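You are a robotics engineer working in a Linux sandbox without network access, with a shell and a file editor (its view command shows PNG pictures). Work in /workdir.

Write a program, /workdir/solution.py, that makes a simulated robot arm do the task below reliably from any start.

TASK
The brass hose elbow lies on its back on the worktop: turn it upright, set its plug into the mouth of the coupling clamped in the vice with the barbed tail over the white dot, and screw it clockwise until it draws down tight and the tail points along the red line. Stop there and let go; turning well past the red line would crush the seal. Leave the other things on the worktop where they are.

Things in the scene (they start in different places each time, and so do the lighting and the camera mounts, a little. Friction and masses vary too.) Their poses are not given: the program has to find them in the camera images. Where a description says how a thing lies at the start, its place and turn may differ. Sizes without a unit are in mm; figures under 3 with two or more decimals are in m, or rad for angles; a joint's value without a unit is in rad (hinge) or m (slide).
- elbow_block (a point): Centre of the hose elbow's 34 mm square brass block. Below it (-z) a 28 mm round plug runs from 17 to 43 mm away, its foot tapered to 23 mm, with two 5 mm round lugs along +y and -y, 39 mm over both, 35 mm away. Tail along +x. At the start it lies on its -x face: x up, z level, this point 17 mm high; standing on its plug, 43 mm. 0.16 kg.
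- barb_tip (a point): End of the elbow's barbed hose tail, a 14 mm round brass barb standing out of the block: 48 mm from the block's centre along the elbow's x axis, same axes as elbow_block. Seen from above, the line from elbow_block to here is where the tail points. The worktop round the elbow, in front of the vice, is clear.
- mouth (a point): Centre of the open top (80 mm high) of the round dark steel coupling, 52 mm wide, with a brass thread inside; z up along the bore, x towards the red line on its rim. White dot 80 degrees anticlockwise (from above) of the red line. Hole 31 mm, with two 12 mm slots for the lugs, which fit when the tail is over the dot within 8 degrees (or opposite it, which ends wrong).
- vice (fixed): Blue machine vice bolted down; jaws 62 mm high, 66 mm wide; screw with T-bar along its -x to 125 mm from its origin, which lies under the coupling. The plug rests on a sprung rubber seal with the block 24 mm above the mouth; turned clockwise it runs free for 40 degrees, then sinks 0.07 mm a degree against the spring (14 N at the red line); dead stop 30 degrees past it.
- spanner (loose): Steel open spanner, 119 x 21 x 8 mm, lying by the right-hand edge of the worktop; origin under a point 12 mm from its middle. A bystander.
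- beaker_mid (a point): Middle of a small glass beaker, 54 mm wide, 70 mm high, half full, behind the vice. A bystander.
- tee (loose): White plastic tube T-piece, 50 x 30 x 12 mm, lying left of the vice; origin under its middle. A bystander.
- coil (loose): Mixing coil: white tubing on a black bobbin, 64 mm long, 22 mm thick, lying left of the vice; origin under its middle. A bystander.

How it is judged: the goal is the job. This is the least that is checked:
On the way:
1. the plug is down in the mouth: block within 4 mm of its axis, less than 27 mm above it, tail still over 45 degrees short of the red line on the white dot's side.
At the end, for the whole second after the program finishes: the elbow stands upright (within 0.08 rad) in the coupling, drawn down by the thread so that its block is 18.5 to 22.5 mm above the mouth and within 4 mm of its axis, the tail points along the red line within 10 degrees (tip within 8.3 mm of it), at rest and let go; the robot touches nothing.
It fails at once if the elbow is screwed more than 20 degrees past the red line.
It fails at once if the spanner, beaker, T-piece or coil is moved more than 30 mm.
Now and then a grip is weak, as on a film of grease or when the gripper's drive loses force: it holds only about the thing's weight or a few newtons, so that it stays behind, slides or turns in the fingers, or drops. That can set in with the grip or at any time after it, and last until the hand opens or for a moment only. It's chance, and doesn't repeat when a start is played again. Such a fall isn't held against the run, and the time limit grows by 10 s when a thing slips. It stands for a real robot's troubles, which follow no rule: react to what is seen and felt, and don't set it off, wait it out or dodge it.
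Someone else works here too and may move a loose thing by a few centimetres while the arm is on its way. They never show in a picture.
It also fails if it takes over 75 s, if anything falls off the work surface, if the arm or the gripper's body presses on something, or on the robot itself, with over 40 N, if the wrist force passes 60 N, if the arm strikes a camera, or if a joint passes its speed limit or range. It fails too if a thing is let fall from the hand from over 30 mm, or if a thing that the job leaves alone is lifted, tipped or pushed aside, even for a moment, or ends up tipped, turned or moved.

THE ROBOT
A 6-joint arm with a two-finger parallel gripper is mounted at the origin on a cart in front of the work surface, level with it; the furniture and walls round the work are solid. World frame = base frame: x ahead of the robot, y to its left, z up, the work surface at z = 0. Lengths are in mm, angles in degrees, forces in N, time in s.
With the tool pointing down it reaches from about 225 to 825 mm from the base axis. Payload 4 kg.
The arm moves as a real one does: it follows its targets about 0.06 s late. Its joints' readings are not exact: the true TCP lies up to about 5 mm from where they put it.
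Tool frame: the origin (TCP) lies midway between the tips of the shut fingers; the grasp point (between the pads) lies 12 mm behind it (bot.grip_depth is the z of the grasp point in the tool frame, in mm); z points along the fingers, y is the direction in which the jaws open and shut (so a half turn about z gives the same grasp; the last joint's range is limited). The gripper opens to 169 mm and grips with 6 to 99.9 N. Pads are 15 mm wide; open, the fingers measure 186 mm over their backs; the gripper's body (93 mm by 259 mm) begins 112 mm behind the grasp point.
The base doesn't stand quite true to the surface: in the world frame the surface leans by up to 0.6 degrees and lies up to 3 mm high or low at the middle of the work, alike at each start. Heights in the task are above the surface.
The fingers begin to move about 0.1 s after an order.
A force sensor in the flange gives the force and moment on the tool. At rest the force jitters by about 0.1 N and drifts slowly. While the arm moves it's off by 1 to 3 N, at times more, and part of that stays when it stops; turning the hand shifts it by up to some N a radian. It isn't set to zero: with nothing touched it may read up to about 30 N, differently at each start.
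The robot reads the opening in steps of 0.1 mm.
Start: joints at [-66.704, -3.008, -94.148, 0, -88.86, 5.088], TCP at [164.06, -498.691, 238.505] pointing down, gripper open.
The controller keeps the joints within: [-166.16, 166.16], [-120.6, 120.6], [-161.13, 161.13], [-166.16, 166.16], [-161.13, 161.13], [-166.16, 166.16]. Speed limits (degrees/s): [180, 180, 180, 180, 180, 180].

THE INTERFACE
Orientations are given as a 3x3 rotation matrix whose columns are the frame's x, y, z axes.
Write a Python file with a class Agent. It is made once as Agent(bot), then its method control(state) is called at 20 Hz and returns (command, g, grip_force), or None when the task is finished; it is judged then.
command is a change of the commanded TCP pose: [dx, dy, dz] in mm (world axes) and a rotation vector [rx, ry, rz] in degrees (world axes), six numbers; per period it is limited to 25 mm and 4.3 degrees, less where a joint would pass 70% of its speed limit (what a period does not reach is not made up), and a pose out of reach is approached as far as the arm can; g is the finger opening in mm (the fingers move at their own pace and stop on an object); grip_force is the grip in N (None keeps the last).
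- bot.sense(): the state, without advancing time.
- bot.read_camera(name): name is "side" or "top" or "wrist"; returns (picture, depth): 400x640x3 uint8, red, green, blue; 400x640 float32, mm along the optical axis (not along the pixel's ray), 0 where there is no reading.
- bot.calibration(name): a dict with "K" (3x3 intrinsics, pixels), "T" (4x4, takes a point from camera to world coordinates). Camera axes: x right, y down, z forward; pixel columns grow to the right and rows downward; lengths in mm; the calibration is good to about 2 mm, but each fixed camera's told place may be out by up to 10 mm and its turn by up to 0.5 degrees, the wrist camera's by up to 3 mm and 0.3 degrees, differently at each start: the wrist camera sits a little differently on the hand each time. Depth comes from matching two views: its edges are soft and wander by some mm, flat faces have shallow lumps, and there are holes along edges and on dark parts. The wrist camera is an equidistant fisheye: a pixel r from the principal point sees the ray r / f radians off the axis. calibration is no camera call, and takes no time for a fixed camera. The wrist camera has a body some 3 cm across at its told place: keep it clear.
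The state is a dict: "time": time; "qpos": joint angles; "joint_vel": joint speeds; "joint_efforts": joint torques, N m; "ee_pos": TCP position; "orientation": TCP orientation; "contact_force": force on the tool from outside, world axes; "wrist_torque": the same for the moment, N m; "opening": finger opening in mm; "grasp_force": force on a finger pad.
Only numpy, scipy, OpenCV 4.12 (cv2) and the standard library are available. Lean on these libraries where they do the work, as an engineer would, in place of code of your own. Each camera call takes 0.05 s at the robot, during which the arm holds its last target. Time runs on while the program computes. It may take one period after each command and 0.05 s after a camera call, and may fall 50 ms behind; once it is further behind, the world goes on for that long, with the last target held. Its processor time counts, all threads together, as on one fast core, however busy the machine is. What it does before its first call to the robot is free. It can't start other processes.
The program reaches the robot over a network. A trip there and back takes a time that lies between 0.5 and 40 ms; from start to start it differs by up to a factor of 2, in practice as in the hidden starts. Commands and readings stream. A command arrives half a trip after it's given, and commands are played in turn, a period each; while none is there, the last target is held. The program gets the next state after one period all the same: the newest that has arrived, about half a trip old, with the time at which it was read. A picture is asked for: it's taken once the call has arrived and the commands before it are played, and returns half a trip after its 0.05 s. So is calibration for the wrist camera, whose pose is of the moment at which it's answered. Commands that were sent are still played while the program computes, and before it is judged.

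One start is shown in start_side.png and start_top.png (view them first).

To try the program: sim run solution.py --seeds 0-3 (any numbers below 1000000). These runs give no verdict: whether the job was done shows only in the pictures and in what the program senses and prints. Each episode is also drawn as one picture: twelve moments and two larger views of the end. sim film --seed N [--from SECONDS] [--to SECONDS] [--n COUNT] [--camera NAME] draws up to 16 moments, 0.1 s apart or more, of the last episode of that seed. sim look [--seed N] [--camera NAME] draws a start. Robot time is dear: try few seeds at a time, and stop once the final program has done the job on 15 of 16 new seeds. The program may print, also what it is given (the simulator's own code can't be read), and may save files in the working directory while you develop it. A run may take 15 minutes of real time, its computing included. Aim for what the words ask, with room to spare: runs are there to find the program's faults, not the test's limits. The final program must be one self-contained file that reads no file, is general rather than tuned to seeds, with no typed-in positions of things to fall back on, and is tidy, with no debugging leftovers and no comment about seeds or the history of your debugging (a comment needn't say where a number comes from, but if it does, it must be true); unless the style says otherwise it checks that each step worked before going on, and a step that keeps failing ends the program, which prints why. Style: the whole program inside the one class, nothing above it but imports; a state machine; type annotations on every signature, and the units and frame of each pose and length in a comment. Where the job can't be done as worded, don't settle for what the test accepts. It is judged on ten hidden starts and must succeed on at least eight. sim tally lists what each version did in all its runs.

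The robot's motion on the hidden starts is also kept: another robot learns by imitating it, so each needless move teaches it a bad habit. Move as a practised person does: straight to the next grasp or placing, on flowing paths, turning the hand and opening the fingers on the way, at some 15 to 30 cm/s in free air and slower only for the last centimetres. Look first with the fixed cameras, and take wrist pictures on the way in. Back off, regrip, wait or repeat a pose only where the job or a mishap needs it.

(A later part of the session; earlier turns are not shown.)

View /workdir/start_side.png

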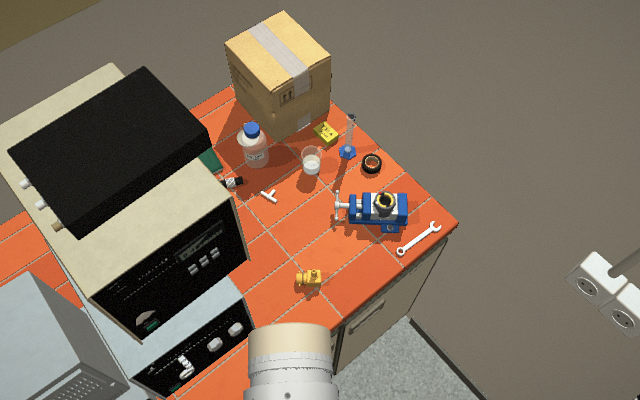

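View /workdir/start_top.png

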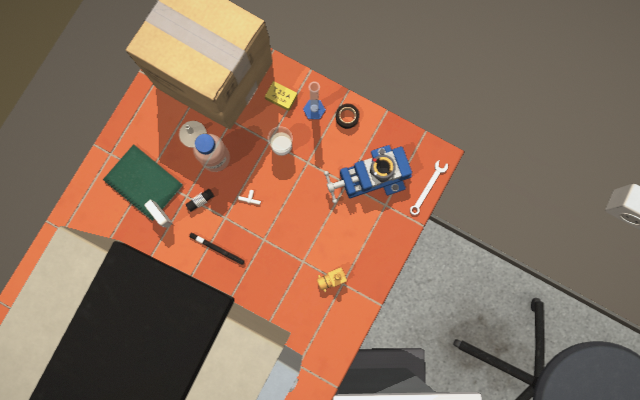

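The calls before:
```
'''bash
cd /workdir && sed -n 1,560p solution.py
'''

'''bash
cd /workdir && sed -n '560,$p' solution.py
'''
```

```text
from types import SimpleNamespace
from typing import Any, Callable, Generator, Optional

import cv2
import numpy as np
from scipy import ndimage
from scipy.optimize import least_squares
from scipy.spatial.transform import Rotation
from scipy.special import comb


class Agent:
    """Stands the hose elbow on its plug, takes it from above and screws it into the coupling.

    Units are mm, degrees, N and s. A "pose" is a 4x4 matrix; a "hand vector" is the TCP's
    [x, y, z, yaw, pitch, roll] in the world frame, with all angles zero for a tool pointing
    down and its x axis ahead. Poses are in the world frame unless a comment says otherwise.

    Each state is a generator that yields one motion command a period and returns the name
    of the next state:
        survey -> approach -> grip -> turn_over -> approach -> grip -> carry -> insert
               -> screw -> release -> retreat
    Where the wall stops the hand short of the red line, release leads back to approach and the
    turn is finished with a grip on the tail. A mishap leads to approach by recover or put_back.
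    """

    Steps = Generator[np.ndarray, None, Any]

    PERIOD = 0.05            # s
    SPEED = 270.0            # mm/s in free air
    TURN_RATE = 72.0         # degrees/s in free air
    RAMP = 0.4               # s from rest to full speed
    GRIP_FORCE = 40.0        # N
    FINGER_ROOM = 28.0       # mm by which the open fingers exceed the elbow's width
    MAX_VISITS = 9           # entries into one state before the job is given up
    JOINT_RATES = np.array([60, 55, 60, 95, 95, 100])      # degrees/s, inside the controller's cap
    START = (164.06, -498.691, 238.505, -71.792, 0, 0)     # hand vector of the arm's start pose
    POISED = np.array([0, 0, 13, 0, 0, 0])                 # hand vector's offset before setting down

    # Elbow, mm in its own frame.
    BLOCK = 34.0             # width of the block
    LENGTH = 60.0            # from the block's top to the plug's foot
    BARB = 11.5              # width to which the pads close on the tail
    FOOT = 43.0              # the foot's distance below the block's centre
    # Resting on the worktop: (the elbow's axis that points up, height of the block's centre).
    RESTS = (((1, 0, 0), 17.0), ((0, 0, 1), 43.0), ((0, 1, 0), 18.0), ((0, -1, 0), 18.0),
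             ((0, 0, -1), 17.0))

    # Coupling: mm and degrees in the mouth's frame (x along the red line, z up).
    MOUTH_HEIGHT = 80.0      # above the worktop
    RING_RADIUS = 21.0       # outer edge of the brass thread
    DOT = 80.0               # bearing of the white dot
    FREE_RUN = 40.0          # turn before the thread bites
    LEAD = 0.07              # mm of sinking a degree
    SEATED = 24.0            # block's height with the plug resting on the seal
    HOVER = 68.0             # block's height for the last look

    # Arm, mm: shoulder height and side offset, upper arm, forearm, wrist side offset, wrist to TCP.
    LINKS = (234.23, 6.11, 406.9, 544.38, 52.65, 391.23)
    # Spheres that cover the hand, mm in the tool frame: x, y, z, radius, clearance wanted.
    HAND = np.array(
        [(0, y, z, 36, 35) for y in (-102, -51, 0, 51, 102) for z in (-160, -215)]
        + [(x, y, -128, 5, 30) for x in (-28, 28) for y in (-125, -60, 0, 60, 125)]
        + [(-42, 0, -142, 24, 25), (75, 25, -224, 24, 35), (0, 0, -275, 28, 35), (0, 0, -335, 28, 35)]
        + [(0, y, z, 1, wanted) for y in (-36, 36) for z, wanted in ((-8, 9), (-40, 17), (-80, 17))], float)
    # Obstacle grid, mm in the world frame.
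    GRID_ORIGIN = np.array([-48.0, -696.0, 0.0])
    GRID_SHAPE = (88, 108, 64)
    CELL = 12.0

    def __init__(self, bot: Any) -> None:
        self.bot = bot
        self.state: dict = {}
        self.command = np.array(self.START)      # hand vector last commanded
        self.opening = 169.0                     # finger opening commanded, mm
        self.mount = np.eye(4)                   # wrist camera's pose in the tool frame
        self.rays: dict[str, tuple] = {}         # per camera: each pixel's ray at unit depth, and K
        self.brass_hue = 15.0                    # OpenCV hue that parts brass from the tiles
        self.free_space = np.zeros(0)            # grid: mm to the nearest obstacle
        self.free_table = np.zeros(0)            # grid: mm to the end of the bare worktop
        self.mapped_mouth = np.zeros(3)          # where the mouth lies in those grids, world, mm
        self.clear_patch = np.zeros(2)           # where the elbow was first seen, world, mm
        self.lookalikes: list[np.ndarray] = []   # middles of other brass-coloured things, world, mm
        self.usual_force = np.zeros(3)           # slow mean of the force reading, tool frame, N
        self.mouth = np.eye(4)                   # mouth's pose, world
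        self.elbow = np.eye(4)                   # elbow's pose, world
        self.held = np.eye(4)                    # gripped elbow's pose in the tool frame
        # grasp: TCP pose in the elbow's frame; rest: elbow's pose to set it down in (world), or
        # None if it goes to the coupling; width, opening: the fingers shut on it and open, mm.
        self.plan = SimpleNamespace()
        self.visits: dict[str, int] = {}
        self.machine = self._run()

    def control(self, state: dict) -> Optional[tuple[np.ndarray, float, float]]:
        self.state = state
        step = next(self.machine, None)
        self.usual_force += 0.15 * (self._tool_force() - self.usual_force)
        return None if step is None else (step, self.opening, self.GRIP_FORCE)

    # ------------------------------------------------------------------ state machine

    def _run(self) -> Steps:
        states: dict[str, Callable[[], Agent.Steps]] = {
            "survey": self._survey, "approach": self._approach, "grip": self._grip,
            "turn_over": self._turn_over, "carry": self._carry, "insert": self._insert,
            "screw": self._screw, "release": self._release, "retreat": self._retreat,
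            "recover": self._recover, "put_back": self._put_back}
        name = "survey"
        while name != "end":
            self.visits[name] = self.visits.get(name, 0) + 1
            if self.visits[name] > self.MAX_VISITS:
                name = self._report(f"giving up: the step '{name}' keeps failing", "end")
            else:
                name = yield from states[name]()

    def _report(self, message: str, next_state: str) -> str:
        print(f"{self.state['time']:.1f} s: {message}")
        return next_state

    def _survey(self) -> Steps:
        """Find the obstacles, the coupling and the elbow with the fixed cameras."""
        top, side = self._picture("top"), self._picture("side")
        self.mount = np.linalg.inv(self._tcp()) @ self.bot.calibration("wrist")["T"]
        self._sync()
        sightings = []
        for view in (side, top):
            self._level(view)
            if self._find_mouth(view):
                sightings.append((view, self.mouth[:3, 3].copy()))
        # The two cameras are made to agree on the mouth.
        for view, position in sightings:
            self.mouth[:3, 3] = self.mapped_mouth = sightings[-1][1]
            view.pose[:3, 3] += self.mapped_mouth - position
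        if sightings and any(self._find_elbow(view, self.RESTS[:1]) for view in (top, side)):
            self.clear_patch = self.elbow[:2, 3].copy()
            self.lookalikes = [middle for _, middle in self._blobs(top) if min(
                np.linalg.norm(middle - pose[:3, 3]) for pose in (self.elbow, self.mouth)) > 80]
            self._map_obstacles(top, side)
            return "approach"
        yield from self._wait(4)
        return self._report("the coupling or the elbow is not to be seen", "survey")

    def _approach(self) -> Steps:
        """Plan the next grasp and bring the open hand round the elbow, looking at it on the way."""
        if not self._plan_grasp():
            return self._report("giving up: no grasp is clear of the obstacles", "end")
        self.opening = self.plan.opening
        grasp = self._vector(self.elbow @ self.plan.grasp)
        if self._straddles(grasp):
            yield from self._move(grasp)
            return "grip"
        standoff = self._backed_off(grasp)
        yield from self._move(*(self._detour(standoff) if self.visits["approach"] > 1 else ()), standoff)
        view = yield from self._look()
        if not self._track_elbow(view) and not self._find_elbow(view, self.RESTS):
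            return self._report("the elbow is not where it was seen", "recover")
        self._track_mouth(view)
        shift, turned = self._difference(self._matrix(grasp), self.elbow @ self.plan.grasp)
        if (shift > 25 or turned > 10) and not self._plan_grasp():
            return self._report("giving up: no grasp is clear of the obstacles", "end")
        shift, turned = self._difference(self._matrix(grasp), self.elbow @ self.plan.grasp)
        if shift > 70 or turned > 30:
            return self._report("the elbow has been moved", "approach")
        self.opening = self.plan.opening
        grasp = self._vector(self.elbow @ self.plan.grasp)
        lined_up = grasp + 0.75 * (self._backed_off(grasp) - grasp)
        if not (yield from self._move(lined_up, lined_up, grasp, pace=0.55, abort=self._bumped)):
            return self._report("the fingers met something on the way in", "recover")
        return "grip"

    def _grip(self) -> Steps:
        """Check that the elbow lies between the fingers, and close them on it."""
        view = yield from self._look()
        if not self._track_elbow(view):
            return self._report("the elbow is not between the fingers", "recover")
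        self._track_mouth(view)
        grasp = self.elbow @ self.plan.grasp
        shift, turned = self._difference(self._tcp(), grasp)
        if shift > 14 or turned > 15:
            return self._report("the elbow has shifted", "recover")
        offset = (grasp[:3, 3] - self.state["ee_pos"]) @ self.state["orientation"]     # mm, tool frame
        if turned > 5 or np.any(np.abs(offset) > [6, 4, 5]):
            yield from self._move(self._vector(grasp), pace=0.4)
        self.opening = self.plan.width - 10
        for _ in range(16):
            before = self.state["opening"]
            yield from self._wait(1)
            if self.state["grasp_force"] > 1 and before - self.state["opening"] < 0.3:
                break
        self.held = self._squared(np.linalg.inv(self._tcp()) @ self.elbow)
        self.elbow = self._tcp() @ self.held
        if self._grip_lost():
            yield from self._open()
            return self._report("the fingers did not close on the elbow", "recover")
        if self.state["grasp_force"] < 0.25 * self.GRIP_FORCE:
            yield from self._open()
            return self._report("the grip is too weak to hold the elbow", "grip")
        if self.plan.rest is not None:
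            return "turn_over"
        return "screw" if self._plugged_in() else "carry"

    def _turn_over(self) -> Steps:
        """Turn the held elbow into its planned resting pose, set it down and open the hand."""
        goal = self._hand_for(self.plan.rest)
        for _ in range(3):
            yield from self._move(*self._arc_to(goal), goal + self.POISED, abort=self._mishap)
            view = yield from self._look()
            if not self._track_held(view):
                return self._report("the elbow has slipped", "recover")
            goal = self._hand_for(self.plan.rest)
            if not self._is_clear(goal):
                break
            shift, angle = self._difference(self._matrix(goal), self._tcp())
            if shift < 30 and angle < 7:
                yield from self._set_down(goal)
                return "approach"
        return self._report("the elbow has turned in the fingers", "put_back")

    def _carry(self) -> Steps:
        """Bring the plug over the mouth, tail over the dot, and look at both together."""
        for _ in range(3):
            hover = self._hover()
            lifted = np.array([*self.command[:2], hover[2] + 15, *self.command[3:]])
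            near = np.linalg.norm(self.command[:2] - hover[:2]) < 45
            straight_up = np.array([*self.command[:2], hover[2], *self.command[3:]])
            path = [straight_up] * 2 if near else [lifted, lifted, hover + [0, 0, 15, 0, 0, 0]]
            yield from self._move(*path, hover, abort=self._mishap)
            view = yield from self._look(settle=2)
            if not self._track_held(view):
                return self._report("the elbow has slipped", "recover")
            self._track_mouth(view)
            if not self._is_clear(self._hand_for(self._in_mouth(self.DOT, self.SEATED))):
                break
            shift, angle = self._difference(self._tcp(), self._matrix(self._hover()))
            if shift < 14 and angle < 8:
                return "insert"
        return self._report("the elbow has turned in the fingers", "put_back")

    def _insert(self) -> Steps:
        """Lower the plug into the mouth, giving way sideways, until it rests on the seal."""
        dither = (0, 4, -4)[(self.visits["insert"] - 1) % 3]
        seat = self._hand_for(self._in_mouth(self.DOT + dither, self.SEATED))
        if np.linalg.norm(seat[:2] - self.command[:2]) > 9:
            over = seat + [0, 0, self.FOOT - self.SEATED + 9, 0, 0, 0]
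            yield from self._move(over + [0, 0, 12, 0, 0, 0], over, pace=0.5, abort=self._mishap)
        to_align = (seat - self.command) * [1, 1, 0, 1, 1, 1]
        unloaded = self._tool_force()
        speed, blocked = 0.0, 0                              # mm a period; periods
        while blocked < 14:
            if self._grip_lost():
                return self._report("the elbow has slipped", "recover")
            force, left = self._force(unloaded), self.command[2] - seat[2]
            if left < -2.5 or (left < 2.5 and force[2] > 2.5):
                break
            blocked += force[2] > 5
            # Brisk until the foot is near the rim, steady in the bore, creeping onto the seal.
            to_rim = left - (self.FOOT - self.SEATED)
            speed = min(speed + 0.4, np.clip(0.25 * left, 0.4, 1.2) + np.clip(0.2 * (to_rim - 3), 0, 1.5))
            step = self._give_way(force, (-50, 9)) + min(0.35, speed / 5) * to_align
            to_align *= 1 - min(0.35, speed / 5)
            step[2] -= speed * np.clip(1 - (force[2] - 2.5) / 5, 0, 1)
            yield self._step(self.command + step)
        view = yield from self._look(settle=1, sync=False)
        if not self._track_held(view):
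            return self._report("the elbow has slipped", "recover")
        if not self._plugged_in():
            return self._report("the plug did not go into the mouth", "carry")
        return "screw"

    def _screw(self) -> Steps:
        """Turn the elbow about its plug to the red line, or as far as there is room for the hand."""
        start, stop = self._bearing(self.elbow), 0.0
< truncated lines 273-283 >
...ol_force()
        no_torque = self.state["wrist_torque"][2]
        for turn, sink in zip(np.diff(bearings), np.diff(heights)):
            if self._grip_lost():
                return self._report("the grip gave way while screwing", "release")
            if abs(self.state["wrist_torque"][2] - no_torque) > 1.5:
                return self._report("the thread jams", "release")
            goal = self.command + [0, 0, sink, turn, 0, 0]
            goal[:3] += (self._rotation(self.command) - self._rotation(goal)) @ block
            yield self._step(goal + self._give_way(self._force(unloaded), (-6, 6)))
        yield from self._wait(2)
        return "release"

    def _release(self) -> Steps:
        """Let go and check that the elbow stays drawn down with its tail on the red line."""
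        self.elbow = self._tcp() @ self.held
        yield from self._open()
        view = yield from self._look(settle=0)
        if not self._track_elbow(view):
            return self._report("the elbow is not in the coupling", "recover")
        if not self._plugged_in() or abs(self._bearing(self.elbow)) > 6:
            return self._report("the elbow is not yet screwed home", "approach")
        return "retreat"

    def _retreat(self) -> Steps:
        """Draw the open hand clear of the elbow."""
        yield from self._move(self._backed_off(self.command))
        yield from self._wait(2)
        return self._report("the elbow is screwed in with its tail on the red line", "end")

    def _recover(self) -> Steps:
        """Find the elbow again: in the hand, from here, from above, or with the fixed cameras."""
        view = yield from self._look(settle=4)
        if self._holding():
            seen_elsewhere = (not self._track_held(view, check_grip=False)
                              and np.linalg.norm(self.elbow[:3, 3] - self.state["ee_pos"]) > 55)
            if not seen_elsewhere and self._drop_height() > 12:
                return "put_back"
        yield from self._open()
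        view = yield from self._look(settle=3)
        if self._track_elbow(view) or self._find_elbow(view, self.RESTS):
            return "approach"
        clear = self._backed_off(self.command)
        # Hand vectors to look from. The gripper hides what lies behind the fingers, so the lookout
        # is drawn back that way; swung aside, the arm is out of the fixed cameras' sight lines.
        behind = self._about("z", clear[3])[:2, 0] * -45
        lookout = np.array([*clear[:2] + behind, 215, clear[3], 0, 0])
        if not self._is_clear(lookout):
            lookout[:2] = clear[:2]
        aside = np.array([*self._about("z", -35)[:2, :2] @ clear[:2] * 0.75, 215, clear[3] - 35, 0, 0])
        for path, cameras in (([clear, clear, lookout], ("wrist", "top", "side")), ([aside], ("top", "side"))):
            if self._is_clear(path[-1]):
                yield from self._move(*path)
            for camera in cameras:
                view = yield from self._look(camera=camera)
                if self._find_elbow(view, self.RESTS):
                    return "approach"
        return self._report("giving up: the elbow is nowhere to be seen", "end")

    def _put_back(self) -> Steps:
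        """Choose the quickest way to set down an elbow that sits badly in the hand."""
        yield from self._wait(1)
        rests = np.concatenate([self._resting_poses(up, height) for up, height in self.RESTS])
        goals = self._hand_for(rests)
        cost = self._pose_cost(goals) + self._spot_cost(rests) + 3 * self._duration(goals - self.command)
        # On its back or its plug it is nearest to being done.
        cost += 1.5 * (rests[:, 2, 0] + rests[:, 2, 2] < 0.9)
        if not np.isfinite(cost.min()):
            return self._report("giving up: there is nowhere to set the elbow down", "end")
        self.plan.rest, self.plan.width = rests[cost.argmin()], self.state["opening"]
        return "turn_over" if self._holding() else "recover"

    # ------------------------------------------------------------------ motion

    def _step(self, goal: np.ndarray) -> np.ndarray:
        """The command that takes the commanded TCP to a nearby hand vector."""
        turn = Rotation.from_matrix(self._rotation(goal) @ self._rotation(self.command).T)
        step = np.append(goal[:3] - self.command[:3], turn.as_rotvec(degrees=True))
        self.command = goal
        return step

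    def _wait(self, ticks: int) -> Steps:
        for _ in range(ticks):
            yield np.zeros(6)

    def _move(self, *points: np.ndarray, pace: float = 1.0,
              abort: Optional[Callable[[], bool]] = None) -> Steps:
        """Follow the Bezier curve with these control hand vectors; False if it was aborted."""
        degree = len(points)
        u, k = np.linspace(0, 1, 100)[:, None], np.arange(degree + 1)
        path = (comb(degree, k) * u ** k * (1 - u) ** (degree - k)) @ np.array([self.command, *points])
        joint_time = (np.abs(np.diff(self._arm(path).joints, axis=0)) / self.JOINT_RATES).max(1)
        along = np.append(0, np.cumsum(
            np.maximum(self._duration(np.diff(path, axis=0)) / pace, joint_time) + 1e-9))
        ramp = min(self.RAMP, np.sqrt(along[-1] * self.RAMP))
        ticks = max(int(np.ceil((max(along[-1] * self.RAMP / ramp, ramp) + ramp) / self.PERIOD)), 3)
        times = (np.arange(ticks) + 0.5) * self.PERIOD
        speed = np.sin(np.pi / 2 * np.minimum(np.minimum(times, times[::-1]) / ramp, 1)) ** 2
        for at in np.cumsum(speed) / speed.sum() * along[-1]:
            if abort is not None and abort():
                return False
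            yield self._step(np.array([np.interp(at, along, column) for column in path.T]))
        return True

    def _duration(self, change: np.ndarray) -> np.ndarray:
        """Seconds that changes of the hand vector take at full speed."""
        return np.maximum(np.linalg.norm(change[..., :3], axis=-1) / self.SPEED,
                          np.linalg.norm(change[..., 3:], axis=-1) / self.TURN_RATE)

    def _backed_off(self, hand: np.ndarray) -> np.ndarray:
        """The hand vector drawn back along the fingers and raised (mm), clear of the elbow."""
        return hand + np.append(-50 * self._rotation(hand)[:, 2] + [0, 0, 36], [0, 0, 0])

    def _detour(self, goal: np.ndarray) -> list[np.ndarray]:
        """Control points that take the empty hand from among the work to a goal; upright for a big turn."""
        clear = self._backed_off(self.command)
        if abs(goal[3] - clear[3]) < 35 and np.linalg.norm(goal[:2] - clear[:2]) < 70:
            return [clear, clear]
        level = max(clear[2], goal[2], self.MOUTH_HEIGHT + 70) + 25         # mm, world
        upright = [1, 1, 1, 1, 0, 0] if abs(goal[3] - clear[3]) >= 35 else 1
        return [clear, clear] + [np.array([*hand[:2], level, *hand[3:]]) * upright for hand in (clear, goal)]

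    def _arc_to(self, goal: np.ndarray) -> list[np.ndarray]:
        """Control points that lift the held elbow over whatever lies between here and a goal."""
        line = np.linspace(self.command[:2], goal[:2], 20)
        cells = (np.column_stack([line, np.zeros(len(line))]) - self._grid_origin()).T / self.CELL
        blocked = ndimage.map_coordinates(self.free_space, cells, order=1, mode="nearest").min() < 22
        lifted, above = self.command.copy(), goal.copy()
        lift = min(40 * self._duration(goal - self.command), 32)           # mm
        lifted[2] = above[2] = max(max(self.command[2], goal[2]) + lift, goal[2] + self.POISED[2])
        if not blocked:
            return [lifted, above]
        lifted[2] = above[2] = max(lifted[2], self.MOUTH_HEIGHT + 90)
        return [lifted] * 3 + [above] * 3

    def _give_way(self, force: np.ndarray, band: tuple[float, float]) -> np.ndarray:
        """Change of the hand vector that eases side forces, and vertical ones outside a band (N)."""
        excess = force - np.clip(force, [-3, -3, band[0]], [3, 3, band[1]])
        return np.append(np.clip(0.02 * excess, -0.5, 0.5), [0, 0, 0])

    def _set_down(self, goal: np.ndarray) -> Steps:
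        """Lower the held elbow until the worktop is felt, about at this hand vector, and let go."""
        unloaded = self._tool_force()
        while self.command[2] > goal[2] - 7 and self._force(unloaded)[2] < 3:
            step = np.clip(0.3 * (goal - self.command), -1.5, 1.5)
            step[2] = -np.clip(0.3 * (self.command[2] - goal[2] - 1), 0.45, 2)
            yield self._step(self.command + step)
        self.elbow = self._tcp() @ self.held
        yield from self._open()

    def _open(self) -> Steps:
        """Open the fingers and wait until they are off the elbow."""
        self.opening = self.plan.opening
        for _ in range(15):
            yield from self._wait(1)
            if self.state["opening"] > self.opening - 20:
                break

    # ------------------------------------------------------------------ touch

    def _tool_force(self) -> np.ndarray:
        """The force reading, N in the tool frame."""
        return self.state["orientation"].T @ self.state["contact_force"]

    def _force(self, unloaded: np.ndarray) -> np.ndarray:
        """The force (N, world) that has come on since the tool-frame reading `unloaded`."""
        return self.state["orientation"] @ (self._tool_force() - unloaded)

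    def _bumped(self) -> bool:
        """Whether the force has jumped by more than the sensor's error in motion explains."""
        return bool(np.linalg.norm(self._force(self.usual_force)) > 15)

    def _holding(self) -> bool:
        """Whether the closed fingers press on something, however it sits."""
        return (self.opening < self.plan.opening and self.state["opening"] > self.opening + 1
                and self.state["grasp_force"] > 0.2)

    def _mishap(self) -> bool:
        return self._grip_lost() or self._bumped()

    def _grip_lost(self) -> bool:
        """Whether the fingers are not, or no longer, shut on the planned part of the elbow."""
        return abs(self.state["opening"] - self.plan.width) > 2.5

    # ------------------------------------------------------------------ geometry

    @staticmethod
    def _pose(rotation: np.ndarray, position: Any) -> np.ndarray:
        shape = np.broadcast_shapes(np.shape(rotation)[:-2], np.shape(position)[:-1])
        pose = np.tile(np.eye(4), (*shape, 1, 1))
        pose[..., :3, :3], pose[..., :3, 3] = rotation, position
        return pose

    @staticmethod
    def _about(axis: str, angles: Any) -> np.ndarray:
        turns = Rotation.from_euler(axis, np.reshape(angles, (-1, 1)), degrees=True)
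        return turns.as_matrix().reshape(*np.shape(angles), 3, 3)

    @staticmethod
    def _wrap(angle: Any) -> Any:
        return (angle + 180) % 360 - 180

    @staticmethod
    def _rotation(hand: np.ndarray) -> np.ndarray:
        return Rotation.from_euler("ZYX", hand[..., 3:], degrees=True).as_matrix() * [1, -1, -1]

    def _matrix(self, hand: np.ndarray) -> np.ndarray:
        return self._pose(self._rotation(hand), hand[..., :3])

    def _vector(self, pose: np.ndarray) -> np.ndarray:
        """Hand vectors of TCP poses, their yaw within half a turn of the arm's own bearing."""
        r, position = pose[..., :3, :3], pose[..., :3, 3]
        bearing = np.degrees(np.arctan2(position[..., 1], position[..., 0]))
        yaw = bearing + self._wrap(np.degrees(np.arctan2(r[..., 1, 0], r[..., 0, 0])) - bearing)
        pitch = -np.degrees(np.arcsin(np.clip(r[..., 2, 0], -1, 1)))
        roll = np.degrees(np.arctan2(-r[..., 2, 1], -r[..., 2, 2]))
        return np.concatenate([position, np.stack([yaw, pitch, roll], -1)], -1)

    @staticmethod
    def _difference(a: np.ndarray, b: np.ndarray) -> tuple[float, float]:
        """Distance (mm) and angle (degrees) between two poses."""
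        turn = Rotation.from_matrix(a[:3, :3].T @ b[:3, :3]).magnitude()
        return float(np.linalg.norm(a[:3, 3] - b[:3, 3])), float(np.degrees(turn))

    def _tcp(self) -> np.ndarray:
        return self._pose(self.state["orientation"], self.state["ee_pos"])

    def _sync(self) -> None:
        """If the resting arm is further from the commanded pose than friction explains, believe it."""
        shift, turned = self._difference(self._tcp(), self._matrix(self.command))
        if shift > 6 or turned > 1.5:
            self.command = self._vector(self._tcp())

    def _hand_for(self, elbow: np.ndarray) -> np.ndarray:
        """The hand vector that puts the held elbow into this pose."""
        return self._vector(elbow @ np.linalg.inv(self.held))

    def _in_mouth(self, bearing: float, height: float) -> np.ndarray:
        """The upright elbow's pose on the mouth's axis, its tail at a bearing from the red line."""
        return self.mouth @ self._pose(self._about("z", bearing), [0, 0, height])

    def _hover(self) -> np.ndarray:
        """The hand vector for the look over the mouth, held back if the elbow would hide the ring."""
        elbow = self._in_mouth(self.DOT, self.HOVER)
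        hand = self._hand_for(elbow)
        camera = (self._matrix(hand) @ self.mount)[:3, 3] - self.mouth[:3, 3]      # mm, world axes
        forward = self._about("z", hand[3])[:, 0]
        share = self.HOVER / camera[2]
        hand[:3] -= forward * np.clip((self.BLOCK / 2 - share * camera @ forward) / (1 - share), 0, 35)
        return hand

    def _bearing(self, elbow: np.ndarray) -> float:
        """Degrees by which the tail is short of the red line."""
        tail = self.mouth[:3, :3].T @ elbow[:3, 0]
        return float(np.degrees(np.arctan2(tail[1], tail[0])))

    def _plugged_in(self) -> bool:
        """Whether the elbow stands in the mouth, down on the seal or further."""
        offset = self.elbow[:3, 3] - self.mouth[:3, 3]
        return bool(np.linalg.norm(offset[:2]) < 12 and offset[2] < self.SEATED + 5
                    and self.elbow[2, 2] > 0.97)

    def _drop_height(self) -> float:
        """About how far (mm) the elbow would fall if let go: onto the coupling or the worktop."""
        offset = self.elbow[:3, 3] - self.mouth[:3, 3]
        floor = 0 if np.linalg.norm(offset[:2]) < 12 else -self.MOUTH_HEIGHT
        return float(offset[2] - floor - max(self.BLOCK / 2, self.FOOT * self.elbow[2, 2]))

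    def _straddles(self, grasp: np.ndarray) -> bool:
        """Whether the open fingers are already either side of the faces that this grasp takes."""
        relative = np.linalg.inv(self._matrix(grasp)) @ self._tcp()
        return bool(relative[1, 1] > 0.88 and abs(relative[1, 3]) < 8 and relative[2, 2] > 0.3
                    and abs(relative[2, 3]) < 22 and abs(relative[0, 3]) < 42)

    # ------------------------------------------------------------------ planning

    def _arm(self, hands: np.ndarray) -> SimpleNamespace:
        """For N hand vectors: spheres that cover the arm (world, mm), the joints' angles (the last
```

```text
        """For N hand vectors: spheres that cover the arm (world, mm), the joints' angles (the last
        four unsigned) and whether the arm can take up the pose."""
        height, side, upper, fore, offset, tool = self.LINKS
        r, position = self._rotation(hands), hands[:, :3]
        up = np.array([0.0, 0.0, 1.0])
        pitch_axis = np.zeros_like(position)
        for _ in range(5):
            wrist = position - tool * r[:, :, 2] + offset * pitch_axis
            reach = np.maximum(np.hypot(wrist[:, 0], wrist[:, 1]), 2 * side)
            swing = np.arctan2(wrist[:, 1], wrist[:, 0]) - np.arcsin(side / reach)
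            ahead = np.stack([np.cos(swing), np.sin(swing), 0 * swing], 1)
            left = np.cross(up, ahead)
            span = np.hypot(reach, wrist[:, 2] - height)
            lean = np.arctan2(reach, wrist[:, 2] - height) - np.arccos(
                np.clip((upper ** 2 + span ** 2 - fore ** 2) / (2 * upper * span), -1, 1))
            upper_arm = np.sin(lean)[:, None] * ahead + np.cos(lean)[:, None] * up
            joint = height * up + side * left + upper * upper_arm
            forearm = (wrist - joint) / fore
            pitch_axis = np.cross(forearm, r[:, :, 2])
            pitch_axis /= np.linalg.norm(pitch_axis, axis=1, keepdims=True) + 1e-9
        bend = np.degrees(np.arccos(np.clip(np.sum(forearm * r[:, :, 2], 1), -1, 1)))
        last = np.degrees(np.arccos(np.clip(-np.sum(pitch_axis * r[:, :, 1], 1), -1, 1)))
        twist = np.degrees(np.arccos(np.clip(np.sum(pitch_axis * left, 1), -1, 1)))
        knee = np.arccos(np.clip(np.sum(forearm * upper_arm, 1), -1, 1))
        hand = position[:, None] + self.HAND[:, :3] @ r.transpose(0, 2, 1)
        along = np.clip(np.sum((wrist[:, None] - hand) * forearm[:, None], 2), 0, fore)
        gap = np.linalg.norm(hand - wrist[:, None] + along[..., None] * forearm[:, None], axis=2)
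        folded = (gap - self.HAND[:, 3])[:, self.HAND[:, 2] > -250].min(1) < 50
        links = ([(wrist + y * pitch_axis, 42) for y in (-50, 0, 40)]
                 + [(wrist - s * forearm, 35) for s in range(60, 520, 50)]
                 + [(joint + y * left, 52) for y in (0, 50, 105)]
                 + [(joint + 68 * left - s * upper_arm, 40) for s in (80, 160, 240)])
        return SimpleNamespace(
            centres=np.concatenate([hand, np.stack([centre for centre, _ in links], 1)], 1),
            joints=np.column_stack([np.degrees([swing, lean, knee]).T, twist, bend, last]),
            radii=np.append(self.HAND[:, 3], [radius for _, radius in links]),
            wanted=np.append(self.HAND[:, 4], [45] * len(links)),
            reachable=((span > 260) & (span < 920) & (bend > 22) & (bend < 135) & (last < 164)
                       & (twist < 120) & (r[:, 2, 2] < -0.45) & ~folded))

    def _grid_origin(self) -> np.ndarray:
        """The grids' origin (world, mm), following the wrist camera's better fix on the mouth."""
        return self.GRID_ORIGIN + self.mouth[:3, 3] - self.mapped_mouth

    def _pose_cost(self, hands: np.ndarray) -> np.ndarray:
        """Cost of N hand vectors: infinite if out of reach or in collision, zero if well clear."""
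        arm = self._arm(hands)
        centres = arm.centres[arm.reachable]
        cells = np.moveaxis((centres - self._grid_origin()) / self.CELL, 2, 0)
        room = ndimage.map_coordinates(self.free_space, cells, order=1, mode="nearest")
        room = np.minimum(room, centres[..., 2]) - arm.radii
        shortfall = np.clip(1 - room / arm.wanted, 0, None).max(1)
        cost = np.full(len(hands), np.inf)
        cost[arm.reachable] = np.where(shortfall < 1, 8 * shortfall ** 2, np.inf)
        return cost + 0.25 * np.clip(arm.joints[:, 5] - 150, 0, None)

    def _is_clear(self, hands: np.ndarray) -> bool:
        return bool(np.isfinite(self._pose_cost(np.atleast_2d(hands))).all())

    def _spot_cost(self, rests: np.ndarray) -> np.ndarray:
        """Cost of setting the elbow down in N poses: it needs bare worktop all round."""
        cells = (rests[:, :2, 3] - self._grid_origin()[:2]).T / self.CELL
        room = ndimage.map_coordinates(self.free_table, cells, order=1)
        return np.where(room > 40, 6 * np.clip(1 - room / 85, 0, None) ** 2, np.inf)

    def _resting_poses(self, up: tuple, height: float) -> np.ndarray:
        """Poses of the elbow with this axis up, at all turns, on the bare worktop where it first lay."""
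        cells = np.argwhere(self.free_table[::3, ::3] > 45) * 3
        spots = cells * self.CELL + self._grid_origin()[:2]
        spots = spots[np.argsort(np.linalg.norm(spots - self.clear_patch, axis=1))[:12]]
        if np.linalg.norm(self.elbow[:2, 3] - self.clear_patch) < 70:
            spots = np.vstack([self.elbow[:2, 3], spots])
        table = self.mouth[2, 3] - self.MOUTH_HEIGHT
        positions = np.column_stack([spots, np.full(len(spots), table + height)])
        return self._pose(self._turns(up, 15)[:, None], positions).reshape(-1, 4, 4)

    def _turns(self, up: tuple, step: int) -> np.ndarray:
        """Orientations of the elbow with this axis up, `step` degrees apart."""
        tipped = Rotation.align_vectors([[0, 0, 1]], [up])[0].as_matrix()
        return self._about("z", np.arange(0, 360, step)) @ tipped

    def _grasps(self, width: float) -> np.ndarray:
        """TCP poses, in the elbow's frame, all round the part of it that has this width."""
        angles = np.arange(0, 360, 5)
        if width == self.BLOCK:
            # From the foot's side the pads would come down on the lugs.
            frames = self._about("y", angles[abs(angles - 180) > 30]) * [1, -1, -1]
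            centre = np.array([2.0, 0.0, 0.0])
        elif width == self.BARB:
            frames = self._about("x", np.arange(-25, 26, 5)) * [1, -1, -1]
            centre = np.array([33.0, 0.0, 0.0])
        else:
            frames = self._about("z", angles) @ self._about("x", 90)
            centre = np.array([0.0, 0.0, (self.BLOCK - self.LENGTH) / 2])
        frames = np.concatenate([frames, frames * [-1, -1, 1]])
        return self._pose(frames, centre + 8 * frames[:, :, 2])

    def _plan_grasp(self) -> bool:
        """Choose a grasp that serves for screwing or, failing that, for a quarter turn towards it.

        In the coupling the barb will do too: it lets the hand lean away from what is in the way.
        On its side the elbow is taken from top to foot and turned onto its back first.
        """
        if self._plugged_in():
            widths = [self.BLOCK, self.BARB]
        else:
            widths = [self.BLOCK if abs(self.elbow[2, 1]) < 0.7 else self.LENGTH]
        plans = []                                           # (cost, grasp, resting pose, width)
        for width in widths:
            grasps = self._grasps(width)
            hands = self._vector(self.elbow @ grasps)
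            # The wrist camera sees most from the tail's side.
            cost = self._pose_cost(hands) + self._duration(hands - self.command) + (grasps[:, 0, 0] < 0)
            grasps, cost = grasps[np.isfinite(cost)], cost[np.isfinite(cost)]
            if not len(grasps):
                continue
            if width != self.LENGTH:
                total = cost + self._screwing_cost(grasps) + 2 * (width == self.BARB)
                plans += [(total[i], grasps[i], None, width) for i in np.flatnonzero(np.isfinite(total))]
            # Failing a better face, the elbow is moved to where the hand has more room.
            as_it_lies = max(self.RESTS, key=lambda rest: self.elbow[2, :3] @ rest[0])
            for up, height in (self.RESTS[1], self.RESTS[0], as_it_lies):
                if not plans and not self._plugged_in():
                    plans += [(*plan, width) for plan in self._set_downs(grasps, cost, up, height)]
        if plans:
            _, grasp, rest, width = min(plans, key=lambda plan: plan[0])
            self.plan = SimpleNamespace(grasp=grasp, rest=rest, width=width,
                                        opening=max(width, self.BLOCK) + self.FINGER_ROOM)
        return bool(plans)

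    def _screwing_cost(self, grasps: np.ndarray) -> np.ndarray:
        """Cost of screwing with each of N grasps. The first grasp need not last to the red line."""
        tilt = np.degrees(np.arccos(np.clip(-grasps[:, 2, 2], -1, 1)))
        plugged = self._plugged_in()
        bearings = np.linspace(self._bearing(self.elbow) if plugged else self.DOT, 0, 6)
        sweep = np.array([self._in_mouth(bearing, self.SEATED) @ grasps for bearing in bearings])
        costs = self._pose_cost(self._vector(sweep).reshape(-1, 6)).reshape(len(bearings), -1)
        later = np.where(costs.max(0) < 6.5, costs.max(0), np.inf if plugged else 9)
        return np.where(tilt < 26, 0.04 * tilt + costs[0] + later, np.inf)

    def _set_downs(self, grasps: np.ndarray, cost: np.ndarray, up: tuple, height: float) -> list[tuple]:
        """The best (cost, grasp, resting pose) for setting the elbow down with this axis up."""
        rests = self._resting_poses(up, height)
        rests = rests[np.isfinite(self._spot_cost(rests))]
        if not len(rests):
            return []
        onward = {side: self._spot_cost(rests) + (
            self._carrying_cost(rests, side) if up == (0, 0, 1) else self._turning_cost(rests, up))
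            for side in (1, -1)}
        options = []
        for i in np.flatnonzero(grasps[:, :3, 2] @ up < -0.45):
            hand, goals = self._vector(self.elbow @ grasps[i]), self._vector(rests @ grasps[i])
            total = (cost[i] + onward[1 if grasps[i, 0, 0] > 0 else -1] + self._pose_cost(goals)
                     + self._duration(goals - hand) + 0.02 * np.abs(goals[:, 4])
                     + 0.003 * np.linalg.norm(goals[:, :2] - hand[:2], axis=1))
            options += [(total[j], grasps[i], rests[j], hand, goals[j]) for j in np.argsort(total)[:25]]
        if not options:
            return []
        totals, grasps, rests, hands, goals = map(np.array, zip(*options))
        totals += self._path_cost(hands, goals, 25)
        return [plan for plan in zip(totals, grasps, rests) if np.isfinite(plan[0])]

    def _turning_cost(self, rests: np.ndarray, up: tuple) -> np.ndarray:
        """Cost of the best grasp for the next quarter turn from N poses with this axis up."""
        grasps = self._grasps(self.LENGTH if up[1] else self.BLOCK)
        next_up = (0, 0, 1) if up[0] else (1, 0, 0)
        grasps = grasps[(grasps[:, :3, 2] @ up < -0.6) & (grasps[:, :3, 2] @ next_up < -0.6)]
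        hands = self._vector(rests @ grasps[:, None]).reshape(-1, 6)
        return self._pose_cost(hands).reshape(len(grasps), -1).min(0)

    def _carrying_cost(self, rests: np.ndarray, side: int) -> np.ndarray:
        """Cost of the rest of the job from N standing poses, camera on the tail's side (1) or not (-1)."""
        grasps = self._grasps(self.BLOCK)
        grasps = grasps[(grasps[:, 2, 2] < -0.9) & (side * grasps[:, 0, 0] > 0)]
        screwing = self._screwing_cost(grasps)
        grasp = grasps[screwing.argmin()]
        hands = self._vector(rests @ grasp)
        hover = self._vector(self._in_mouth(self.DOT, self.HOVER) @ grasp)
        lifted = hands + [0, 0, hover[2] - hands[:, 2].mean(), 0, 0, 0]
        return (min(screwing.min(), 20) + self._pose_cost(hands) + self._duration(hands - hover)
                + np.minimum(self._path_cost(lifted, hover, 0), 20) / 2)

    def _path_cost(self, starts: np.ndarray, ends: np.ndarray, lift: float) -> np.ndarray:
        """The worst cost on the way between N pairs of hand vectors, `lift` mm above the straight line."""
        shares = np.linspace(0, 1, 7)[1:-1, None, None]
        hands = starts + shares * (ends - starts) + [0, 0, lift, 0, 0, 0]
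        return self._pose_cost(hands.reshape(-1, 6)).reshape(len(shares), -1).max(0)

    # ------------------------------------------------------------------ cameras

    def _look(self, settle: int = 1, sync: bool = True, camera: str = "wrist") -> Steps:
        """Let the arm settle for so many periods and return a picture; no `sync` while it presses."""
        yield from self._wait(settle)
        view = self._picture(camera)
        if not view.fisheye:
            self._level(view)
        if sync:
            self._sync()
        return view

    def _picture(self, camera: str) -> SimpleNamespace:
        """A picture with its depth (mm), its pixels' rays (camera frame) and the camera's pose."""
        image, depth = self.bot.read_camera(camera)
        self.state = self.bot.sense()
        fisheye = camera == "wrist"
        if camera not in self.rays:
            calibration = self.bot.calibration(camera)
            rows, columns = np.indices(depth.shape, np.float32)
            k = calibration["K"].astype(np.float32)
            x, y = (columns - k[0, 2]) / k[0, 0], (rows - k[1, 2]) / k[1, 1]
            radius = np.hypot(x, y) + 1e-9
            stretch = np.tan(radius) / radius if fisheye else 1
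            self.rays[camera] = (np.dstack([x * stretch, y * stretch, np.ones_like(x)]), k)
        rays, k = self.rays[camera]
        pose = self._tcp() @ self.mount if fisheye else np.array(self.bot.calibration(camera)["T"])
        return SimpleNamespace(image=image, depth=depth, rays=rays, k=k, pose=pose, fisheye=fisheye,
                               hsv=cv2.cvtColor(image, cv2.COLOR_RGB2HSV))

    @staticmethod
    def _points(view: SimpleNamespace, pixels: Any) -> np.ndarray:
        """World points (mm) of those of the pixels that have a depth."""
        depth = view.depth[pixels]
        return (view.rays[pixels] * depth[..., None])[depth > 0] @ view.pose[:3, :3].T + view.pose[:3, 3]

    @staticmethod
    def _project(view: SimpleNamespace, points: np.ndarray) -> np.ndarray:
        """Pixels (column, row) at which world points are seen."""
        local = (points - view.pose[:3, 3]) @ view.pose[:3, :3]
        radius = np.linalg.norm(local[..., :2], axis=-1, keepdims=True) + 1e-9
        scale = np.arctan2(radius, local[..., 2:]) / radius if view.fisheye else 1 / local[..., 2:]
        return (local[..., :2] * scale * view.k[0, 0] + view.k[:2, 2]).astype(np.float32)

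    def _tiles(self, hsv: np.ndarray) -> np.ndarray:
        return (hsv[..., 0] > 3) & (hsv[..., 0] < self.brass_hue) & (hsv[..., 1] > 115)

    def _brass(self, hsv: np.ndarray) -> np.ndarray:
        return ((hsv[..., 0] >= self.brass_hue) & (hsv[..., 0] < 40) & (hsv[..., 1] > 88)
                & (hsv[..., 2] > 52))

    def _level(self, view: SimpleNamespace) -> None:
        """Correct a fixed camera's height so that the worktop lies at zero, and learn its hue."""
        tiles = self._tiles(view.hsv)
        points = self._points(view, tiles)
        view.pose[2, 3] -= np.median(points[np.abs(points[:, 2]) < 40, 2])
        self.brass_hue = min(float(np.mean(view.hsv[tiles][:, 0])) + 4.5, 16.0)

    def _map_obstacles(self, top: SimpleNamespace, side: SimpleNamespace) -> None:
        """Build the grids of free space and bare worktop; all below a seen point counts as solid."""
< truncated lines 249-282 >
...ue, cv2.getStructuringElement(cv2.MORPH_ELLIPSE, (27, 27)))
        outlines = cv2.findContours(blue, cv2.RETR_EXTERNAL, cv2.CHAIN_APPROX_SIMPLE)[0]
        if not outlines:
            return False
        vice = cv2.fillConvexPoly(np.zeros_like(blue), cv2.convexHull(max(outlines, key=cv2.contourArea)), 1)
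        ring = (vice > 0) & self._brass(view.hsv)
        heights = view.rays @ view.pose[2, :3] * view.depth + view.pose[2, 3]
        rays = view.rays[ring & (heights > 45)] @ view.pose[:3, :3].T
        if len(rays) < 30:
            return False
        points = view.pose[:3, 3] + rays * ((self.MOUTH_HEIGHT - view.pose[2, 3]) / rays[:, 2:])
        # Each brass point votes for the centres from which it would lie on the ring.
        centres = np.median(points, axis=0) + 3 * (np.indices((25, 25, 1)).reshape(3, -1).T - [12, 12, 0])
        votes = np.abs(np.linalg.norm(points - centres[:, None], axis=2) - self.RING_RADIUS + 3) < 4
        centre = self._fit_ring(view, centres[votes.sum(1).argmax()], 80)
        bearing = None if centre is None else self._red_line(view, centre)
        if bearing is not None:
            self.mouth = self._pose(self._about("z", bearing), centre)
        return bearing is not None

    def _track_mouth(self, view: SimpleNamespace) -> None:
        """Refine the mouth's place in a wrist picture, if that looks down on it with the elbow out of it."""
        sight = view.pose[:3, 3] - self.mouth[:3, 3]
        empty = np.linalg.norm(self.elbow[:3, 3] - self.mouth[:3, 3]) > self.HOVER - 14
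        if empty and sight[2] > 0.35 * np.linalg.norm(sight):
            centre = self._fit_ring(view, self.mouth[:3, 3], 22)
            if centre is not None:
                self.mouth[:3, 3] = centre

    def _rim(self, view: SimpleNamespace, centre: np.ndarray, radii: np.ndarray) -> SimpleNamespace:
        """The picture on circles (mm) round a point of the rim's plane, a row every 2 degrees."""
        angles = np.radians(np.arange(0, 360, 2))
        spokes = np.stack([np.cos(angles), np.sin(angles), 0 * angles], 1)
        points = centre + spokes[:, None] * radii[:, None]
        pixels = self._project(view, points)
        colour = cv2.remap(view.image, pixels, None, cv2.INTER_LINEAR)
        depth = cv2.remap(view.depth, pixels, None, cv2.INTER_NEAREST)
        expected = (points - view.pose[:3, 3]) @ view.pose[:3, 2]
        rise = (1 - depth / expected) * (view.pose[2, 3] - centre[2])
        return SimpleNamespace(spokes=spokes, colour=colour.astype(float),
                               brass=self._brass(cv2.cvtColor(colour, cv2.COLOR_RGB2HSV)),
                               rise=np.where(depth > 0, rise, np.nan))

    def _fit_ring(self, view: SimpleNamespace, guess: np.ndarray, least: int) -> Optional[np.ndarray]:
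        """The ring's centre (world, mm) from its outer edge, if at least so many spokes agree on it."""
        centre = guess.copy()
        for reach in (18.0, 7.0, 3.0):
            radii = self.RING_RADIUS + np.arange(-reach, reach, 0.25)
            rim = self._rim(view, centre, radii)
            hidden = ndimage.binary_dilation(rim.rise > 14, np.ones((3, 9)))
            brass = rim.brass & ~hidden
            outer = len(radii) - 1 - np.argmax(brass[:, ::-1], axis=1)
            seen = brass.any(1) & (outer < len(radii) - 3)
            seen &= ~hidden[np.arange(len(outer)), np.minimum(outer + 2, len(radii) - 1)]
            if seen.sum() < least:
                return None
            edge = centre[:2] + rim.spokes[seen, :2] * (radii[outer[seen], None] + 0.125)
            fit = least_squares(lambda c: np.linalg.norm(edge - c, axis=1) - self.RING_RADIUS,
                                centre[:2], loss="cauchy", f_scale=reach / 8)
            centre[:2] = fit.x
            rise = self._rim(view, centre, np.arange(18.0, 23.0)).rise
            rise = rise[np.abs(rise) < 10]
            if view.fisheye and len(rise) > 100:
                ray = centre - view.pose[:3, 3]
                centre += ray * np.median(rise) / ray[2]
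        on_edge = np.sum(np.abs(fit.fun) < (0.7 if view.fisheye else 1.5))
        return centre if on_edge >= least else None

    def _red_line(self, view: SimpleNamespace, centre: np.ndarray) -> Optional[float]:
        """World bearing of the red line, from the line itself and from the ring's two slots."""
        angles = np.arange(0, 360, 2.0)
        colour = self._rim(view, centre, np.arange(22.0, 24.6, 0.5)).colour.mean(1)
        redness = (colour[:, 0] - colour[:, 1:].max(1)) / (colour[:, 0] + 10)
        if redness.max() < 0.3:
            return None
        peak = angles[redness.argmax()]
        apart = self._wrap(angles - peak)
        weight = np.clip(redness - redness.max() / 2, 0, None) * (np.abs(apart) < 20)
        red = peak + np.average(apart, weights=weight)
        # The slots lie square to the dot.
        apart = self._wrap(2 * (angles - red - self.DOT - 90)) / 2
        gaps = (1 - self._rim(view, centre, np.arange(18.5, 20.1, 0.5)).brass.mean(1)) * (np.abs(apart) < 30)
        error = np.average(apart, weights=gaps + 1e-9)
        return float(red + error / 2 if abs(error) < 6 else red)

    # ------------------------------------------------------------------ seeing the elbow

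    @staticmethod
    def _elbow_distance(points: np.ndarray) -> np.ndarray:
        """Signed distance (mm) from points in the elbow's frame to its surface."""
        x, y, z = points[..., 0], points[..., 1], points[..., 2]

        def corner(a: np.ndarray, b: np.ndarray) -> np.ndarray:
            return np.sqrt(np.maximum(a, 0) ** 2 + np.maximum(b, 0) ** 2) + np.minimum(np.maximum(a, b), 0)

        block = corner(corner(np.abs(x) - 15, np.abs(y) - 15), np.abs(z) - 15) - 2
        taper = np.clip(-z - 38, 0, 5) / 2
        plug = corner(np.sqrt(x * x + y * y) - 14 + taper, np.abs(z + 25) - 18)
        lugs = np.sqrt(x * x + (z + 35) ** 2 + np.maximum(np.abs(y) - 17, 0) ** 2) - 2.5
        tail = corner(np.sqrt(y * y + z * z) - 6.3, np.abs(x - 28) - 20)
        return np.minimum(np.minimum(block, plug), np.minimum(lugs, tail))

    def _fit_elbow(self, view: SimpleNamespace, blob: np.ndarray, poses: np.ndarray,
                   samples: int, rounds: int) -> tuple[np.ndarray, np.ndarray]:
        """Fit N poses to a blob's outline and depth; returns them and the share that each explains.

        A ray through the outline grazes the elbow, and a depth point lies on it. A fixed camera
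        is too coarse for height and tilt, so there the elbow is kept resting as it is given.
        """
        def spread(items: np.ndarray) -> np.ndarray:
            return items[np.linspace(0, len(items) - 1, samples).astype(int)]

        mask = blob.astype(np.uint8)
        outline = np.vstack(cv2.findContours(mask, cv2.RETR_EXTERNAL, cv2.CHAIN_APPROX_NONE)[0])
        rays = view.rays[outline[:, 0, 1], outline[:, 0, 0]] @ view.pose[:3, :3].T
        rays /= np.linalg.norm(rays, axis=1, keepdims=True)
        surface = self._points(view, cv2.erode(mask, np.ones((5, 5), np.uint8)) > 0)
        eye, mouth = view.pose[:3, 3], self.mouth[:3, 3]
        # The coupling's brass ring runs into the elbow's outline, so that part is left out.
        off_ring = np.linalg.norm(np.cross(rays, mouth - eye), axis=1) > self.RING_RADIUS + 3
        above_ring = (np.linalg.norm(surface - mouth, axis=1) > 28) | (surface[:, 2] > mouth[2] + 5)
        if min(off_ring.sum(), above_ring.sum()) < 20:
            return poses, np.zeros(len(poses))
        rays, surface = spread(rays[off_ring]), spread(surface[above_ring])
        pixel = np.linalg.norm(surface.mean(0) - eye) / view.k[0, 0]          # mm
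        noise = np.repeat([0.3 + 0.6 * pixel, 1.5 if view.fisheye else 8.0], samples)
        damping = np.diag([0.3, 0.3, 0.3, 200, 200, 200] if view.fisheye else [0.1, 0.1, 1e6, 1e9, 1e9, 50])
        poses = poses.copy()
        for slack in np.maximum(np.geomspace(8, 0.7, rounds), 1):
            r, position = poses[:, :3, :3], poses[:, None, :3, 3]
            start, heading = (eye - position) @ r, rays @ r
            along = -np.sum(start * heading, axis=2, keepdims=True)
            for offsets in (np.arange(-44, 45, 5.5), np.arange(-4, 4.1, 1.0)):
                probes = start[:, None] + (along + offsets)[..., None] * heading[:, :, None]
                along = along + offsets[self._elbow_distance(probes.astype(np.float32)).argmin(2), None]
            local = np.concatenate([start + along * heading, (surface - position) @ r], axis=1)
            distance = self._elbow_distance(local[:, :, None] + 0.2 * np.vstack([np.eye(3), -np.eye(3)]))
            normal = (distance[..., :3] - distance[..., 3:]) / 0.4 @ r.transpose(0, 2, 1)
            normal[:, :samples] -= np.sum(normal[:, :samples] * rays, axis=2, keepdims=True) * rays
            error = distance.mean(2)
            error[:, :samples] += 0.6 * pixel
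            jacobian = np.concatenate([normal, np.cross(local @ r.transpose(0, 2, 1), normal)], axis=2)
            weight = 1 / (noise * slack) ** 2 / (1 + (error / (1.5 * noise * slack)) ** 2) ** 2
            weighted = (jacobian * weight[..., None]).transpose(0, 2, 1)
            stiffness = weighted @ jacobian + damping / slack ** 2
            step = np.linalg.solve(stiffness, weighted @ error[..., None])[..., 0]
            poses[:, :3, 3] += step[:, :3]
            poses[:, :3, :3] = Rotation.from_rotvec(step[:, 3:]).as_matrix() @ r
        return poses, np.mean(1 / (1 + (error / (2 * noise)) ** 4), axis=1)

    def _blobs(self, view: SimpleNamespace) -> list[tuple[np.ndarray, np.ndarray]]:
        """Brass patches of about the elbow's size: each one's mask and middle (world, mm)."""
        brass = self._brass(view.hsv).astype(np.uint8)
        brass = cv2.morphologyEx(brass, cv2.MORPH_CLOSE, np.ones((3, 3), np.uint8))
        brass = cv2.morphologyEx(brass, cv2.MORPH_OPEN, np.ones((3, 3), np.uint8))
        _, labels, stats, _ = cv2.connectedComponentsWithStats(brass)
        blobs = []
        for label in 1 + np.flatnonzero(stats[1:, cv2.CC_STAT_AREA] > 120):
            blob = labels == label
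            points = self._points(view, cv2.erode(blob.astype(np.uint8), np.ones((5, 5), np.uint8)) > 0)
            if len(points) > 30:
                middle = np.median(points, axis=0)
                pixel = np.linalg.norm(middle - view.pose[:3, 3]) / view.k[0, 0]      # mm
                if 700 < stats[label, cv2.CC_STAT_AREA] * pixel ** 2 < 4500 and middle[2] > 0:
                    blobs.append((blob, middle))
        return blobs

    def _find_elbow(self, view: SimpleNamespace, rests: tuple) -> bool:
        """Search a picture for the elbow, resting in any of these ways at any turn."""
        best_share, best_pose = 0.72 if view.fisheye else 0.9, None
        for blob, middle in self._blobs(view):
            if middle[2] > self.MOUTH_HEIGHT + 80 or any(
                    np.linalg.norm(middle - other) < 55 for other in self.lookalikes):
                continue
            sight = (middle - view.pose[:3, 3]) / np.linalg.norm(middle - view.pose[:3, 3])
            guesses = []
            for up, height in rests:
                turns = self._turns(up, 45)
                inside = middle + sight * (12 if view.fisheye else (height + 5 - middle[2]) / sight[2])
                positions = inside - turns @ [3, 0, -9]
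                if not view.fisheye:
                    positions[:, 2] = height
                guesses.append(self._pose(turns, positions))
            poses, shares = self._fit_elbow(view, blob, np.concatenate(guesses), 36, 8)
            poses, shares = self._fit_elbow(view, blob, poses[np.argsort(-shares)[:3]], 100, 8)
            if shares.max() > best_share:
                best_share, best_pose = shares.max(), poses[shares.argmax()]
        if best_pose is not None:
            self._accept(best_pose)
        return best_pose is not None

    def _track_elbow(self, view: SimpleNamespace, guesses: Optional[np.ndarray] = None) -> bool:
        """Refine the elbow's pose in a wrist picture, from the last pose or from N guesses."""
        loose = guesses is None
        guesses = self.elbow[None] if loose else guesses
        blobs = [(np.linalg.norm(middle - guesses[0, :3, 3]), blob, middle)
                 for blob, middle in self._blobs(view)]
        distance, blob, middle = min(blobs, key=lambda item: item[0], default=(np.inf, None, None))
        if distance > 75:
            return False
        poses, shares = self._fit_elbow(view, blob, guesses, 130, 12)
        if shares.max() < 0.78:
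            sight = (middle - view.pose[:3, 3]) / np.linalg.norm(middle - view.pose[:3, 3])
            moved = self._pose(guesses[:, :3, :3], middle + 14 * sight)
            poses, shares = self._fit_elbow(view, blob, np.concatenate([guesses, moved]), 130, 12)
        if shares.max() < 0.7:
            return False
        self.elbow = poses[shares.argmax()]
        if loose:
            self._accept(self.elbow)
        return True

    def _accept(self, elbow: np.ndarray) -> None:
        """Take this as the loose elbow's pose, levelled if it rests flat on its back or its plug."""
        self.elbow = elbow.copy()
        axis = 0 if elbow[2, 0] > elbow[2, 2] else 2
        if elbow[2, axis] > np.cos(np.radians(4)):
            level = Rotation.align_vectors([[0, 0, 1]], [elbow[:3, axis]])[0].as_matrix()
            self.elbow[:3, :3] = level @ elbow[:3, :3]

    def _squared(self, held: np.ndarray) -> np.ndarray:
        """The elbow's pose in the tool frame with the gripped faces, or the barb, flat on the pads."""
        axis = held[:3, 0 if self.plan.width == self.BARB else np.abs(held[1, :3]).argmax()]
        wanted = axis * ([1, 0, 1] if self.plan.width == self.BARB else [0, 1, 0])
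        return self._pose(Rotation.align_vectors([wanted], [axis])[0].as_matrix() @ held[:3, :3], held[:3, 3])

    def _track_held(self, view: SimpleNamespace, check_grip: bool = True) -> bool:
        """See how the elbow sits in the fingers, in which it may have slid or turned."""
        tcp = self._tcp()
        self.elbow = tcp @ self.held
        for swings in ([0], [-90, -60, -30, 30, 60, 90]):
            turned = self._about("y", swings) @ self.held[:3, :3]
            if self._track_elbow(view, tcp @ self._pose(turned, self.held[:3, 3])):
                break
        else:
            return False
        held = np.linalg.inv(tcp) @ self.elbow
        if np.linalg.norm(held[:3, 3] - self.held[:3, 3]) > 30 or (check_grip and self._grip_lost()):
            return False
        # A small turn is the fit's own error. After a slip the pads still hold the faces square.
        if self._difference(held, self.held)[1] < 5:
            held[:3, :3] = self.held[:3, :3]
        self.held = self._squared(held)
        self.elbow = tcp @ self.held
        return True
```

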